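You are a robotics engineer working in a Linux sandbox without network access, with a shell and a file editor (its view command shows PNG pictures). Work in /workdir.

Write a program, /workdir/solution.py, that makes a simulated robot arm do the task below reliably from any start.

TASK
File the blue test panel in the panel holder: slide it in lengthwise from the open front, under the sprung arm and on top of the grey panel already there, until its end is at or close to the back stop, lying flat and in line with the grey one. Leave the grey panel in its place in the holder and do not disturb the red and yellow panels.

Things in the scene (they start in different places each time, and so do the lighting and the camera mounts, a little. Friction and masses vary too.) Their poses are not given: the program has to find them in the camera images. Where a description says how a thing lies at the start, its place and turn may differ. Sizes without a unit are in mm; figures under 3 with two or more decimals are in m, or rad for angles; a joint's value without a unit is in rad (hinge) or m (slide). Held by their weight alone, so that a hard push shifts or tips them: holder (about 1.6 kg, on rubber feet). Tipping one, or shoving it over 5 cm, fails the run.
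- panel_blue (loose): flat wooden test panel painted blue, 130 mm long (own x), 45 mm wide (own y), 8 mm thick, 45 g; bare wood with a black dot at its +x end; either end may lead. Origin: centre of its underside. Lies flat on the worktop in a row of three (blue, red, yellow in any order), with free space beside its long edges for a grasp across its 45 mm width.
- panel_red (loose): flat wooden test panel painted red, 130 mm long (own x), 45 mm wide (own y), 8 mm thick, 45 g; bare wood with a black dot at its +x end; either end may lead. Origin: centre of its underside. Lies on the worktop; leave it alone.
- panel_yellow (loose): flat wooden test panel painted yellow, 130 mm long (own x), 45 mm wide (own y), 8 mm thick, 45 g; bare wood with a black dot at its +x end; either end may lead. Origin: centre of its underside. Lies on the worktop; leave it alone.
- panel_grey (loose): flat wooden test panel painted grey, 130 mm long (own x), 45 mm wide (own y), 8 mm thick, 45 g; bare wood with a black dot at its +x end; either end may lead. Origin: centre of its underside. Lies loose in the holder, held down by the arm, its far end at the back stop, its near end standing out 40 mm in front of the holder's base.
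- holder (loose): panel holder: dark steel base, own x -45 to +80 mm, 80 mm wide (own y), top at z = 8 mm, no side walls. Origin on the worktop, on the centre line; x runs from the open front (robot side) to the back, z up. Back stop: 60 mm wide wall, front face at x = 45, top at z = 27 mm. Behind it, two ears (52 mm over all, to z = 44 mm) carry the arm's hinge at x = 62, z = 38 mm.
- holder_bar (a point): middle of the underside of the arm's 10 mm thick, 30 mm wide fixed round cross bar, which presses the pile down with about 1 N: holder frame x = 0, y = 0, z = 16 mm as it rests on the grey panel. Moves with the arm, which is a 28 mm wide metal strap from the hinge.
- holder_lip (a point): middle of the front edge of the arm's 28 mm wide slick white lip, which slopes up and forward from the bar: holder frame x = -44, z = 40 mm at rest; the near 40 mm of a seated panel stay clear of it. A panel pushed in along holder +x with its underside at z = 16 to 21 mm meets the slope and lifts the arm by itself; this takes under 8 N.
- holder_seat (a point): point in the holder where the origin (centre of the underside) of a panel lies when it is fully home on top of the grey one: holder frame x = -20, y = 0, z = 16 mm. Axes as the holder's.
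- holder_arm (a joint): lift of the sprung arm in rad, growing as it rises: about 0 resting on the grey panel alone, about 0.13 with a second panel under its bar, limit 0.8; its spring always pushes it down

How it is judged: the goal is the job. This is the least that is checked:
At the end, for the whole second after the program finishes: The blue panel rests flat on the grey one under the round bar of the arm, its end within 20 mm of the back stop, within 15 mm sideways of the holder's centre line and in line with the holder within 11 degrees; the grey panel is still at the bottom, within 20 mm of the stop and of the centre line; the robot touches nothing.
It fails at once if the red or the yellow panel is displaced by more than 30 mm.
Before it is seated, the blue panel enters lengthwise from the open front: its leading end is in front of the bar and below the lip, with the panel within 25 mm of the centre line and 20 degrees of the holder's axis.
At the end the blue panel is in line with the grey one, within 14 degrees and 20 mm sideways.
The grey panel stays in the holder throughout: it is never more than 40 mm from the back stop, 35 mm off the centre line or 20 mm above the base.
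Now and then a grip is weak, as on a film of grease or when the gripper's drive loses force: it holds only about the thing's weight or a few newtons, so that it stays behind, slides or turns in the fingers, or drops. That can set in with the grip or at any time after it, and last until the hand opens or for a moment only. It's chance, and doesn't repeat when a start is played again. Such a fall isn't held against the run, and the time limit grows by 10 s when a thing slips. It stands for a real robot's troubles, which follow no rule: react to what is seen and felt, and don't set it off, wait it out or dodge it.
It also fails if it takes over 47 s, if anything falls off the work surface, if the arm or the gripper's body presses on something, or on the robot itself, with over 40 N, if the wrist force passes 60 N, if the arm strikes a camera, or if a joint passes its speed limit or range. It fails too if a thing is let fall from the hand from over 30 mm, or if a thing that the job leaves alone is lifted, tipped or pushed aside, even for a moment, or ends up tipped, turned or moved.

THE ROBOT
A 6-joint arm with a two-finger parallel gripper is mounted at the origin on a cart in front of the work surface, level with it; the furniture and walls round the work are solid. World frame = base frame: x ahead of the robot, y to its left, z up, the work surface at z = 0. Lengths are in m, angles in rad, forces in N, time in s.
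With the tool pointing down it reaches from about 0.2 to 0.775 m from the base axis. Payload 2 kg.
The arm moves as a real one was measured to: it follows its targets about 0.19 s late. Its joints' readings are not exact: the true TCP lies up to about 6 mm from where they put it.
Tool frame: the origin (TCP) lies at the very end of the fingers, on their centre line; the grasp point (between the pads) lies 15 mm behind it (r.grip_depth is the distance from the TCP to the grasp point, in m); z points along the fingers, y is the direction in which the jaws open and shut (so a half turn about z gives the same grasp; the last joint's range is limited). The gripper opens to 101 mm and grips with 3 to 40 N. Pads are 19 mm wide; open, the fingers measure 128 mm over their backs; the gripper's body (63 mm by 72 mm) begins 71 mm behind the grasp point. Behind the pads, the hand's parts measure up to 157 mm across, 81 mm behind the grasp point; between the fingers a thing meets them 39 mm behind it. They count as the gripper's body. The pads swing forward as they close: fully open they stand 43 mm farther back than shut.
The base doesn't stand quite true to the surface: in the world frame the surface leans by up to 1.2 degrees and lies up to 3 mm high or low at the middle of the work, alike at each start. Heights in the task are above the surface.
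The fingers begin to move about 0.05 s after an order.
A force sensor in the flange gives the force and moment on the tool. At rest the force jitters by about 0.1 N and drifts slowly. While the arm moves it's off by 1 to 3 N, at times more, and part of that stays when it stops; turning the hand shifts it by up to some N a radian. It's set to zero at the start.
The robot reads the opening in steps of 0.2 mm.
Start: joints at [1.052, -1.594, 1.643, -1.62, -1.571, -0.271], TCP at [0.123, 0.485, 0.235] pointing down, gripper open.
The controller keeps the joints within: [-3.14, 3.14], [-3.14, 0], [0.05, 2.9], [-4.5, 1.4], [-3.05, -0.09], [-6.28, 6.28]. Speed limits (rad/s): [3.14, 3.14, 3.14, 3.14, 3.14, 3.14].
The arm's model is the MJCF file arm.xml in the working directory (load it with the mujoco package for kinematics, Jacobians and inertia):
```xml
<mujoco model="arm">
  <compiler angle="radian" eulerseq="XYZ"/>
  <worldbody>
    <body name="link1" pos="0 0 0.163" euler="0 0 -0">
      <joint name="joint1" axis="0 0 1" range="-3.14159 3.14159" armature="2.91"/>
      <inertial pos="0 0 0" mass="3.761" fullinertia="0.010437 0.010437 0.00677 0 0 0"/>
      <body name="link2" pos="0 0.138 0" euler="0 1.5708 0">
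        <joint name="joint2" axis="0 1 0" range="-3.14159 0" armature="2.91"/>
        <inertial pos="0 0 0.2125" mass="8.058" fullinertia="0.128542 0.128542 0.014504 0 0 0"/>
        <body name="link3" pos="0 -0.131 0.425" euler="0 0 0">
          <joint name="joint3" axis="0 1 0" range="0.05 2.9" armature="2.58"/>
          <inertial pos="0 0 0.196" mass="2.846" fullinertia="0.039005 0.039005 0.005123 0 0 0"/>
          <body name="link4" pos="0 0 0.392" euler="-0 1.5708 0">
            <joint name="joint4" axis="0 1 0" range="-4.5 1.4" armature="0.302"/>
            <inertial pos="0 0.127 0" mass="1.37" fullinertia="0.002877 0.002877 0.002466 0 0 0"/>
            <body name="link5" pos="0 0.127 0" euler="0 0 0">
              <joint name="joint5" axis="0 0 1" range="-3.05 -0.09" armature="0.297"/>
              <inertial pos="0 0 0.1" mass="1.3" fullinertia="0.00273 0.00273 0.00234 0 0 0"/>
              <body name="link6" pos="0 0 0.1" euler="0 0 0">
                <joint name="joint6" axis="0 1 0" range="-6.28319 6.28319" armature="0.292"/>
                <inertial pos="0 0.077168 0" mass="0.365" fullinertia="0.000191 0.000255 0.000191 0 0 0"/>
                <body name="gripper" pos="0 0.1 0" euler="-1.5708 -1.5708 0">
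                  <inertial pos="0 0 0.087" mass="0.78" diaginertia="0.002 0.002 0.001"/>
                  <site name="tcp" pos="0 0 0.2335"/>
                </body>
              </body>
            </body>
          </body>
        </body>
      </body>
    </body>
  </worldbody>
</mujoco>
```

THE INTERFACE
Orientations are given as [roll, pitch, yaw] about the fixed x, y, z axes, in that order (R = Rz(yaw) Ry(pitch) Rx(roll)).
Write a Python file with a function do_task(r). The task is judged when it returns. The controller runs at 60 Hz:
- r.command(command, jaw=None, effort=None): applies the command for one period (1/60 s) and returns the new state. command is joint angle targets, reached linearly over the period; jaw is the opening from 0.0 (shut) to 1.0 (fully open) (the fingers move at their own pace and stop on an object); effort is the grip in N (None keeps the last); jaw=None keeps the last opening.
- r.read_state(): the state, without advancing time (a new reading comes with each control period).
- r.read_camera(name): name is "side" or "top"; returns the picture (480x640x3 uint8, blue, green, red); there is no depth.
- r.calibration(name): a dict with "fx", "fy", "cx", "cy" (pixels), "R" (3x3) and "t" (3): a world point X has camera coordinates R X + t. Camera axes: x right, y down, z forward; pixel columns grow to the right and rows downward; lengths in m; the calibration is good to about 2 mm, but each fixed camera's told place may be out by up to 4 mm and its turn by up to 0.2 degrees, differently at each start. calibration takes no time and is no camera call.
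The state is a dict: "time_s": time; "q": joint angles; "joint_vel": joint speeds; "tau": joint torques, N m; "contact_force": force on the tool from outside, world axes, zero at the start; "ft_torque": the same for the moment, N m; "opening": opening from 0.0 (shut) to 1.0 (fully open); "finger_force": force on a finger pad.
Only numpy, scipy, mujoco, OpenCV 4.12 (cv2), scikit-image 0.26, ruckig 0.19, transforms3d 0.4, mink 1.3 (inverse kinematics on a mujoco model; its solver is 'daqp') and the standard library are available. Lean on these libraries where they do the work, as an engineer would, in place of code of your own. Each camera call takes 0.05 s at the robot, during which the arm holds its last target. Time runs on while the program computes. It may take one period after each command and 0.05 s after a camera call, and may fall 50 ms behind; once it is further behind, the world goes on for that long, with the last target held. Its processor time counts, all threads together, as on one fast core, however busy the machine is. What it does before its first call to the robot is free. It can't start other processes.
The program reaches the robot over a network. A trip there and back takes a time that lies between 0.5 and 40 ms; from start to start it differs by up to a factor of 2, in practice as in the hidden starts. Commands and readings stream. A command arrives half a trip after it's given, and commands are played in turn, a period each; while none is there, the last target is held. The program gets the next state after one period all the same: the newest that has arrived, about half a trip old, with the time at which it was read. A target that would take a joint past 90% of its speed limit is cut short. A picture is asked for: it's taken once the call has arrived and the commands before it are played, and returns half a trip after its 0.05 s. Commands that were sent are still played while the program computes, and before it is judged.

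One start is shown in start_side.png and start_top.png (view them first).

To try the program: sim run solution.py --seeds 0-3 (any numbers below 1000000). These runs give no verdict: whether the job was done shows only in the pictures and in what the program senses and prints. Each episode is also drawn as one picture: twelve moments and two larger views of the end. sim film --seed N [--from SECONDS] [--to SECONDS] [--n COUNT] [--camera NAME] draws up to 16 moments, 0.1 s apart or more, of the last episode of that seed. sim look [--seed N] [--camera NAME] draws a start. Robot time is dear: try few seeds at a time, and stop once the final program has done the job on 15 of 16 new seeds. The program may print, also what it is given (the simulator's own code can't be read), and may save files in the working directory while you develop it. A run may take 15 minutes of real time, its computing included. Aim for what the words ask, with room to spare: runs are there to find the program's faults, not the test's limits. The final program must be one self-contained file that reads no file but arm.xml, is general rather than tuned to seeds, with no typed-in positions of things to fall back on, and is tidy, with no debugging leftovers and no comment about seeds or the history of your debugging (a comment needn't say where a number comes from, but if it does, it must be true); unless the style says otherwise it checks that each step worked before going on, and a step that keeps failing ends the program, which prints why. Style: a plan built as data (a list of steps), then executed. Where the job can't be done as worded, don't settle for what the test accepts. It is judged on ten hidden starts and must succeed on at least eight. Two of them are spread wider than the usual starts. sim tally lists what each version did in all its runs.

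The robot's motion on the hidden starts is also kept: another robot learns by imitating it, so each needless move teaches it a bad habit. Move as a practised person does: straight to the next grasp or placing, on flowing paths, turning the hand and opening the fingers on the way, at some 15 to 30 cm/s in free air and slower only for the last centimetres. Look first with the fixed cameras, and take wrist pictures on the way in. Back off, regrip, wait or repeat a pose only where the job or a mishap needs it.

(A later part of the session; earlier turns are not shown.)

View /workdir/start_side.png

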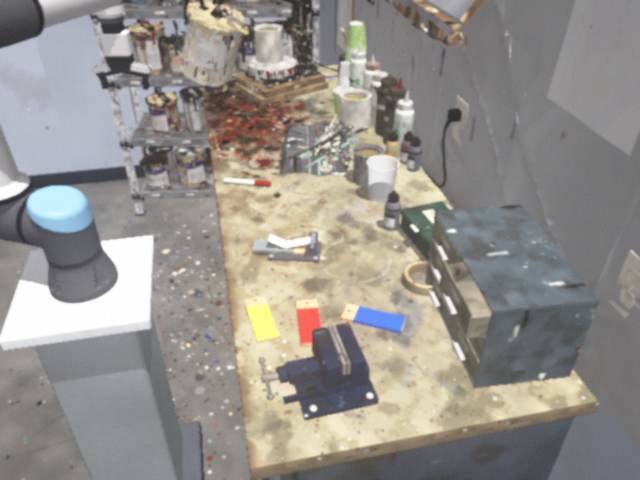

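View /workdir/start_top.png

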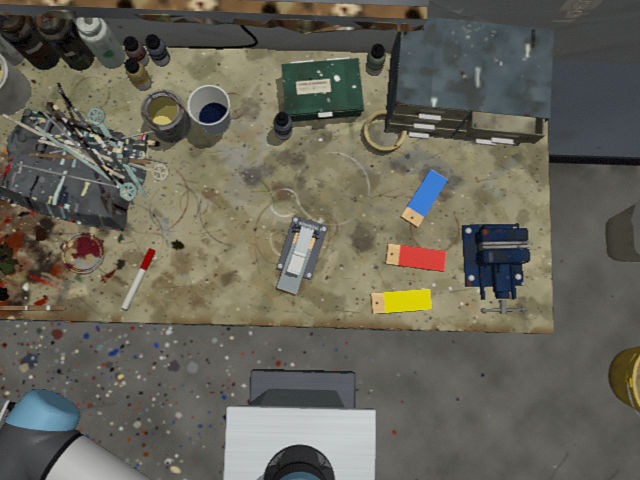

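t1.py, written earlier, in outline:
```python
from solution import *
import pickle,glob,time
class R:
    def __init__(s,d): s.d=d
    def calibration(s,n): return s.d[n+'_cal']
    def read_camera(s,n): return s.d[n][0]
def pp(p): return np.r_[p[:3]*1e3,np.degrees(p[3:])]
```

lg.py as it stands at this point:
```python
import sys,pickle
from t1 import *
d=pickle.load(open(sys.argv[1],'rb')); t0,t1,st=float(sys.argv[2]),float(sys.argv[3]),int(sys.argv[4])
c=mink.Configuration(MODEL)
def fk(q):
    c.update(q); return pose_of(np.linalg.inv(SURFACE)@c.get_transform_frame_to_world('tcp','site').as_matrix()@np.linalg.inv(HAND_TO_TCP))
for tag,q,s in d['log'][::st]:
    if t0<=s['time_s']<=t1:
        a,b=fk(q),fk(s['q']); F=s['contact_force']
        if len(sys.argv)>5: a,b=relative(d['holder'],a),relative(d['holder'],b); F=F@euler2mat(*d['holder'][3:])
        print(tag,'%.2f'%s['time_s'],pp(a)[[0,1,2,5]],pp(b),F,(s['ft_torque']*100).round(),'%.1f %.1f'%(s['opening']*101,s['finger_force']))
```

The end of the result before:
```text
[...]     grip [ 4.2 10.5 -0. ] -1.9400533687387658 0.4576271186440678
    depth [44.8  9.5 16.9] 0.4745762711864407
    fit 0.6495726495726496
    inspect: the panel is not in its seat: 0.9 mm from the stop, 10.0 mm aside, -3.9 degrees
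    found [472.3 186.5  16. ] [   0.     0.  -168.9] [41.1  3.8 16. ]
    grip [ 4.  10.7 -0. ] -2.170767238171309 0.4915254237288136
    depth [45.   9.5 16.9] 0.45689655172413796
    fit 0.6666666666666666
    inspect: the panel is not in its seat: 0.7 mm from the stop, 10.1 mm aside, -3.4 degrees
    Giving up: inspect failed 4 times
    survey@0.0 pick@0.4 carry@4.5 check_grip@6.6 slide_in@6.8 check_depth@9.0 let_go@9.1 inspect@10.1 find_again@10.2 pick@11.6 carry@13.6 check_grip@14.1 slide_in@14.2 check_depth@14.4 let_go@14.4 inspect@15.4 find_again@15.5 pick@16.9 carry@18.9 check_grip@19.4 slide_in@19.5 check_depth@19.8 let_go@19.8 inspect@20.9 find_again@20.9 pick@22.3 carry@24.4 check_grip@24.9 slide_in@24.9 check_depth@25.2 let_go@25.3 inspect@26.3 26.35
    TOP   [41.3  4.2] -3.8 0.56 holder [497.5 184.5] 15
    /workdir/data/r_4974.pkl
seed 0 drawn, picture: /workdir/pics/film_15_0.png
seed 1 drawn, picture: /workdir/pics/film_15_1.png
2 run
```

```bash
cd /workdir; cat > pv.py <<'E'
import sys,pickle
from t1 import *
rows=[]
for f in sys.argv[1:]:
    d=pickle.load(open(f,'rb')); r=R(d); cams={n:Camera(r,n) for n in ('top','side')}; cams['side'].eye=d['eye']; row=[]
    seen=set()
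    for tag,n,im,s in d['pics'][2:]:
        if tag in seen: continue
        seen.add(tag)
        c=cams[n]; c.image=im.astype('f'); row.append(over(c,[],place(d['holder'],np.array([-.05,0,.03])),(56,50),3))
    rows.append(np.hstack((row+[row[0]*0]*5)[:5]))
cv2.imwrite('pics/o.png',np.vstack(rows))
E
python pv.py data/r_5818.pkl data/r_4974.pkl; python lg.py data/r_5818.pkl 8.6 12 4 h;  python lg.py data/r_4974.pkl 4.2 4.6 2 h; python lg.py data/r_4974.pkl 7.5 9.4 5 h
```

View /workdir/pics/o.png

```text
carry 8.65 [-138.2   -7.7   53.5  179.8] [-110.3  -37.4   61.3   -0.     0.   178.8] [-6.7 -9.1 -0.8] [-13.  33.  -3.] 43.8 28.8
carry 8.72 [-142.3   -3.    48.6  179.9] [-120.6  -26.    59.4   -0.     0.   179.2] [-6.8 -7.9  0.7] [-10.  33.  -3.] 43.8 28.8
carry 8.78 [-144.3   -0.8   44.4  180. ] [-129.   -16.9   56.3   -0.     0.   179.5] [-6.4 -7.2  0.1] [-9. 35. -3.] 43.8 28.8
carry 8.85 [-144.9   -0.1   42.1  180. ] [-135.3  -10.1   52.4   -0.     0.   179.7] [-7.8 -7.4 -0.7] [-9. 35. -4.] 43.8 28.8
carry 8.92 [-145.    -0.    41.5  180. ] [-139.6   -5.6   48.5   -0.    -0.   179.8] [-7.5 -7.9  0. ] [-12.  33.  -4.] 43.8 28.8
check_grip 8.98 [-145.     0.    41.5  180. ] [-142.2   -3.    45.5    0.    -0.   179.9] [-7.3 -8.2  0.1] [-15.  32.  -3.] 43.8 28.8
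check_grip 9.05 [-145.     0.    41.5  180. ] [-143.6   -1.5   43.6    0.    -0.   180. ] [-7.3 -8.5 -0.7] [-17.  31.  -4.] 43.8 28.8
slide_in 9.18 [-144.9   -0.    41.4 -180. ] [-144.7   -0.4   42.     0.    -0.   180. ] [-6.9 -8.1  0. ] [-21.  30.  -3.] 43.8 28.8
slide_in 9.25 [-143.9   -0.    40.4 -180. ] [-144.9   -0.2   41.7    0.    -0.   180. ] [-7.  -8.2  0.2] [-21.  30.  -4.] 43.8 28.8
slide_in 9.32 [-141.4   -0.    37.8 -180. ] [-144.8   -0.1   41.4   -0.    -0.   180. ] [-7.  -8.1  0.2] [-20.  31.  -3.] 43.8 28.8
slide_in 9.38 [-137.5   -0.    33.7 -180. ] [-144.1   -0.1   40.6    0.    -0.   180. ] [-7.  -7.8 -0.1] [-19.  33.  -4.] 43.8 28.8
slide_in 9.45 [-133.1   -0.    29.2 -180. ] [-142.4    0.    39.    -0.     0.  -180. ] [-7.4 -8.   0.3] [-19.  34.  -4.] 43.8 28.8
slide_in 9.52 [-128.7   -0.    24.9 -180. ] [-139.7    0.    36.2   -0.     0.  -180. ] [-7.6 -8.2 -0.2] [-19.  33.  -4.] 43.8 28.8
slide_in 9.58 [-124.3   -0.    21.8 -180. ] [-136.2    0.    32.6   -0.     0.  -180. ] [-7.4 -8.   0.2] [-20.  33.  -4.] 43.8 28.8
slide_in 9.65 [-119.5   -0.    20.3 -180. ] [-132.4    0.    28.8    0.    -0.  -180. ] [-6.9 -8.8  0. ] [-21.  32.  -4.] 43.8 28.8
slide_in 9.72 [-114.2   -0.    20.  -180. ] [-128.2    0.    25.5    0.    -0.  -180. ] [-7.6 -8.2 -0.9] [-20.  32.  -4.] 43.8 28.8
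slide_in 9.78 [-108.9   -0.    20.  -180. ] [-123.8    0.    23.1    0.    -0.  -180. ] [-7.4 -8.2 -0.6] [-21.  33.  -4.] 43.8 28.8
slide_in 9.85 [-103.5   -0.    20.  -180. ] [-118.9    0.    21.6    0.    -0.  -180. ] [-7.3 -7.9  0. ] [-20.  31.  -4.] 43.8 28.8
slide_in 9.92 [ -98.2   -0.    20.  -180. ] [-113.8   -0.    20.8    0.    -0.   180. ] [-7.4 -7.8 -0.3] [-21.  31.  -4.] 43.8 28.8
slide_in 9.98 [ -92.9   -0.    20.  -180. ] [-108.6    0.    20.4    0.    -0.   180. ] [-7.9 -7.9 -0.9] [-21.  31.  -4.] 43.8 28.8
slide_in 10.05 [ -87.5   -0.    20.  -180. ] [-103.3    0.    20.3    0.    -0.   180. ] [-7.7 -7.2 -0.5] [-18.  30.  -4.] 43.8 28.8
slide_in 10.12 [ -82.2   -0.    20.  -180. ] [ -97.9    0.    20.1    0.    -0.  -180. ] [-6.6 -7.7 -1. ] [-20.  29.  -4.] 43.8 28.8
slide_in 10.18 [ -76.9   -0.    20.  -180. ] [-92.6   0.   20.1   0.   -0.  180. ] [-7.5 -7.8 -0.6] [-20.  31.  -4.] 43.8 28.8
slide_in 10.25 [ -71.5   -0.    20.  -180. ] [-87.3   0.   20.    0.   -0.  180. ] [-8.  -8.  -0.2] [-20.  30.  -4.] 43.8 28.8
slide_in 10.32 [ -66.2   -0.    20.  -180. ] [-82.1  -0.   20.    0.   -0.  180. ] [-8.6 -8.5 -1.6] [-6. 78. -5.] 43.8 29.1
slide_in 10.38 [ -60.9   -0.    20.  -180. ] [ -77.     0.    19.8    0.    -0.1 -180. ] [-9.2 -8.  -2.4] [-2. 90. -4.] 43.8 29.2
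slide_in 10.45 [ -55.5   -0.    20.  -180. ] [ -71.7   -0.    19.8    0.    -0.1 -180. ] [-9.9 -7.4 -2.4] [  5. 107.  -5.] 43.8 29.2
slide_in 10.52 [ -50.2   -0.    20.  -180. ] [ -66.6    0.    19.6    0.    -0.1 -180. ] [-8.5 -8.2 -2.2] [-7. 71. -4.] 43.8 29.2
slide_in 10.58 [ -44.9   -0.    20.  -180. ] [ -60.9    0.    19.8    0.    -0.1 -180. ] [-7.9 -8.  -2. ] [-10.  59.  -5.] 43.8 29.2
slide_in 10.65 [ -39.5   -0.    20.  -180. ] [ -55.6    0.    19.8    0.    -0.1 -180. ] [-7.5 -8.2 -1.9] [-11.  59.  -4.] 43.8 29.3
slide_in 10.72 [ -34.6   -0.    20.  -180. ] [ -50.2   -0.    19.8    0.    -0.1 -180. ] [-8.  -8.3 -1.1] [-11.  59.  -4.] 43.8 29.3
slide_in 10.78 [ -30.5   -0.    19.8 -180. ] [-45.   -0.   19.8   0.   -0.1 180. ] [-8.2 -8.5 -2.1] [-11.  56.  -5.] 43.8 29.3
slide_in 10.85 [ -27.5   -0.    19.3 -180. ] [ -39.9   -0.    19.7    0.    -0.  -180. ] [-8.1 -8.1 -2.5] [-12.  54.  -5.] 43.8 29.3
slide_in 10.92 [ -25.4   -0.    18.9 -180. ] [-35.4  -0.   19.6   0.   -0.  180. ] [-7.3 -7.9 -2.7] [-11.  51.  -5.] 43.8 29.3
slide_in 10.98 [ -23.5   -0.    18.4 -180. ] [ -31.7   -0.    19.3    0.    -0.  -180. ] [-7.3 -8.1 -2.5] [-14.  49.  -4.] 43.8 29.3
slide_in 11.05 [ -22.1   -0.    18.1 -180. ] [-28.7  -0.   19.    0.   -0.  180. ] [-7.5 -7.8 -1.9] [-13.  51.  -4.] 43.8 29.3
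slide_in 11.12 [-21.7  -0.   18.  180. ] [ -26.2   -0.    18.6    0.    -0.  -180. ] [-8.4 -8.7 -1.9] [-13.  52.  -4.] 43.8 29.3
slide_in 11.18 [-21.7  -0.   18.  180. ] [-24.3   0.   18.4  -0.   -0.  180. ] [-9.4 -8.1  2.8] [ 5. 91. -4.] 43.8 29.8
slide_in 11.25 [-21.7  -0.   18.  180. ] [ -23.     0.1   18.4   -0.    -0.  -180. ] [-10.2  -8.3   5.2] [ 12. 113.  -5.] 43.8 29.9
let_go 11.38 [-21.7  -0.   18.  180. ] [ -22.     0.1   18.4   -0.     0.  -180. ] [-10.8  -8.3   6.2] [ 16. 125.  -5.] 43.8 30.0
let_go 11.45 [-21.7  -0.   18.  180. ] [ -21.9    0.1   18.2   -0.     0.  -180. ] [-7.9 -7.9 -0.6] [-15.  35.  -4.] 45.5 0.0
let_go 11.52 [-21.7  -0.   18.  180. ] [ -21.8    0.    18.1   -0.     0.  -180. ] [-7.6 -8.   0.1] [-20.  32.  -4.] 53.6 0.0
let_go 11.58 [-21.7  -0.   18.4 180. ] [ -21.8   -0.    18.    -0.    -0.  -180. ] [-7.5 -8.   0. ] [-19.  32.  -4.] 62.0 0.0
let_go 11.65 [ -21.7   -0.    20.2 -180. ] [-21.8  -0.   18.    0.   -0.  180. ] [-7.6 -7.8  0.3] [-19.  32.  -4.] 70.6 0.0
let_go 11.72 [ -21.7   -0.    24.8 -180. ] [-21.8  -0.   18.4   0.   -0.  180. ] [-7.2 -8.  -0.4] [-20.  29.  -4.] 72.1 0.0
let_go 11.78 [ -21.7   -0.    32.7 -180. ] [ -21.8   -0.    19.7    0.    -0.  -180. ] [-6.5 -8.  -0.6] [-20.  28.  -4.] 72.1 0.0
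let_go 11.85 [ -21.7   -0.    43.3 -180. ] [-21.9  -0.   22.7   0.   -0.  180. ] [-7.1 -8.4 -0.7] [-21.  29.  -4.] 72.1 0.0
let_go 11.92 [ -21.7   -0.    55.5 -180. ] [-21.9  -0.   28.2   0.   -0.  180. ] [-6.3 -7.7 -0.5] [-20.  28.  -3.] 72.1 0.0
let_go 11.98 [ -21.7   -0.    68.  -180. ] [-21.8  -0.   36.2   0.   -0.  180. ] [-6.7 -8.3 -0.7] [-22.  29.  -4.] 72.1 0.0
pick 4.22 [-115.4 -373.     1.5   51.6] [-115.5 -373.     2.1    0.    -0.    51.6] [-0.4 -0.2 -0.5] [-3. -2.  0.] 62.7 0.0
pick 4.26 [-115.4 -373.     1.5   51.6] [-115.4 -373.     1.9    0.    -0.    51.6] [-0.5 -0.5 -0.1] [-5. -4.  1.] 58.4 0.0
pick 4.29 [-115.4 -373.     1.5   51.6] [-115.4 -373.     1.8   -0.    -0.    51.6] [-0.6  0.1 -0. ] [-2. -0.  1.] 54.4 0.0
pick 4.33 [-115.4 -373.     1.5   51.6] [-115.4 -373.     1.7    0.     0.    51.6] [-0.7  0.1 -0.1] [-3. -6.  1.] 50.1 0.1
pick 4.36 [-115.4 -373.     1.5   51.6] [-115.4 -373.     1.7   -0.    -0.    51.6] [-0.6  0.2 -0.1] [-3. -2.  1.] 45.7 0.0
pick 4.39 [-115.4 -373.     1.5   51.6] [-115.4 -373.1    1.7   -0.     0.    51.6] [-1.3  0.8  3.4] [15. 24.  1.] 44.5 11.5
pick 4.42 [-115.4 -373.     1.5   51.6] [-115.3 -373.1    1.8   -0.     0.    51.6] [-1.3  0.6  3.6] [14. 24.  1.] 44.5 11.6
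pick 4.46 [-115.4 -373.     1.5   51.6] [-115.4 -373.1    1.7   -0.     0.    51.6] [-1.6  0.8  4. ] [19. 30.  0.] 44.5 11.6
carry 4.49 [-115.4 -373.     1.5   51.6] [-115.3 -373.2    1.9   -0.     0.    51.6] [-0.4 -0.2  8.4] [ 3. 15. -1.] 43.8 27.7
carry 4.53 [-115.4 -373.     1.7   51.6] [-115.3 -373.2    1.9   -0.1    0.    51.6] [-1.   0.9  6.5] [23. 40. -1.] 43.8 27.7
carry 4.56 [-115.4 -373.     2.2   51.6] [-115.2 -373.2    1.9   -0.1    0.    51.6] [-1.2  1.1  6.8] [26. 41. -1.] 43.8 27.7
carry 4.59 [-115.4 -373.     3.1   51.6] [-115.2 -373.3    2.    -0.1    0.    51.6] [-1.   0.7  5.9] [21. 32. -1.] 43.8 27.6
slide_in 7.54 [-97.8   0.   20.   -0. ] [-113.4   -0.    22.3    0.     0.     0. ] [-5.6  1.1 -0.7] [-2.  1. -1.] 43.8 28.8
slide_in 7.62 [-91.1   0.   20.   -0. ] [-106.9   -0.    21.     0.     0.    -0. ] [-5.2  0.8 -0.8] [-1.  1. -2.] 43.8 28.8
slide_in 7.71 [-84.4   0.   20.   -0. ] [-100.2   -0.    20.5    0.     0.    -0. ] [-5.   1.  -0.2] [-1.  0. -1.] 43.8 28.8
slide_in 7.79 [-77.8   0.   20.   -0. ] [-93.6  -0.1  20.2   0.    0.   -0. ] [-5.5  0.7 -0.2] [-1.  0. -0.] 43.8 28.8
slide_in 7.88 [-71.1   0.   20.   -0. ] [-86.9  -0.   20.1   0.    0.   -0. ] [-5.   1.  -0.7] [-1.  1. -2.] 43.8 28.8
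slide_in 7.96 [-64.4   0.   20.   -0. ] [-80.3  -0.   20.1   0.    0.   -0. ] [-4.6  0.9 -0.2] [-1. -0. -1.] 43.8 28.8
slide_in 8.04 [-57.8   0.   20.   -0. ] [-73.6  -0.   20.1   0.    0.    0. ] [-5.8  1.  -0.4] [-1. -0. -1.] 43.8 28.8
slide_in 8.12 [-51.1   0.   20.   -0. ] [-67.1   0.   20.    0.    0.   -0. ] [-5.9  0.9 -2. ] [-12.  48.  -2.] 43.8 29.1
slide_in 8.21 [-44.4   0.   20.   -0. ] [-60.6   0.   19.8   0.    0.1   0. ] [-6.9  1.6 -2.5] [-16.  63.  -1.] 43.8 29.2
slide_in 8.29 [-37.8   0.   20.   -0. ] [-54.    0.1  19.8   0.    0.1   0. ] [-6.5  1.2 -1. ] [-7. 33. -2.] 43.8 29.2
slide_in 8.38 [-31.1   0.   20.   -0. ] [-47.1   0.   19.9   0.    0.    0. ] [-5.9  1.  -1.3] [-6. 25. -1.] 43.8 29.2
slide_in 8.46 [-24.9   0.   20.   -0. ] [-40.5  -0.   19.9   0.    0.   -0. ] [-6.   0.8 -2.2] [-12.  25.  -2.] 43.8 29.3
slide_in 8.54 [-19.9   0.   19.7  -0. ] [-33.9  -0.   19.8   0.    0.    0. ] [-5.9  0.7 -2.6] [-21.  23.  -2.] 43.8 29.4
slide_in 8.62 [-16.7   0.   19.1  -0. ] [-27.9  -0.1  19.7  -0.    0.   -0. ] [-5.5  0.7 -2. ] [-27.  21.  -1.] 43.8 29.5
slide_in 8.71 [-14.2   0.   18.5  -0. ] [-22.8  -0.1  19.4  -0.    0.   -0. ] [-5.9 -0.1 -2.2] [-32.  19.  -1.] 43.8 29.5
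slide_in 8.79 [-12.3   0.   18.1  -0. ] [-18.9  -0.1  19.   -0.    0.   -0. ] [-5.9  0.3 -1.4] [-33.  20.  -0.] 43.8 29.6
slide_in 8.88 [-12.  -0.  18.   0.] [-15.9  -0.1  18.6  -0.    0.   -0. ] [-6.4 -0.  -0.3] [-32.  21.  -0.] 43.8 29.6
slide_in 8.96 [-12.  -0.  18.   0.] [-13.8  -0.1  18.4  -0.   -0.   -0. ] [-7.7  0.7  5.1] [-30.  64.  -1.] 43.8 30.1
let_go 9.11 [-12.  -0.  18.   0.] [-12.2  -0.1  18.4  -0.   -0.   -0. ] [-7.9 -0.2  7.5] [-31.  82.  -2.] 43.8 30.2
let_go 9.19 [-12.  -0.  18.   0.] [-12.1  -0.   18.1  -0.   -0.   -0. ] [-5.1  0.7  0.5] [-1.  2. -1.] 47.4 0.0
let_go 9.28 [-12.   -0.   18.1  -0. ] [-12.  -0.  18.   0.  -0.   0.] [-5.2  1.   0.3] [-1.  2. -1.] 58.0 0.0
let_go 9.36 [-12.   -0.   19.6  -0. ] [-12.   0.  18.   0.   0.   0.] [-5.3  0.9  0.4] [-2.  2. -1.] 68.5 0.0
```

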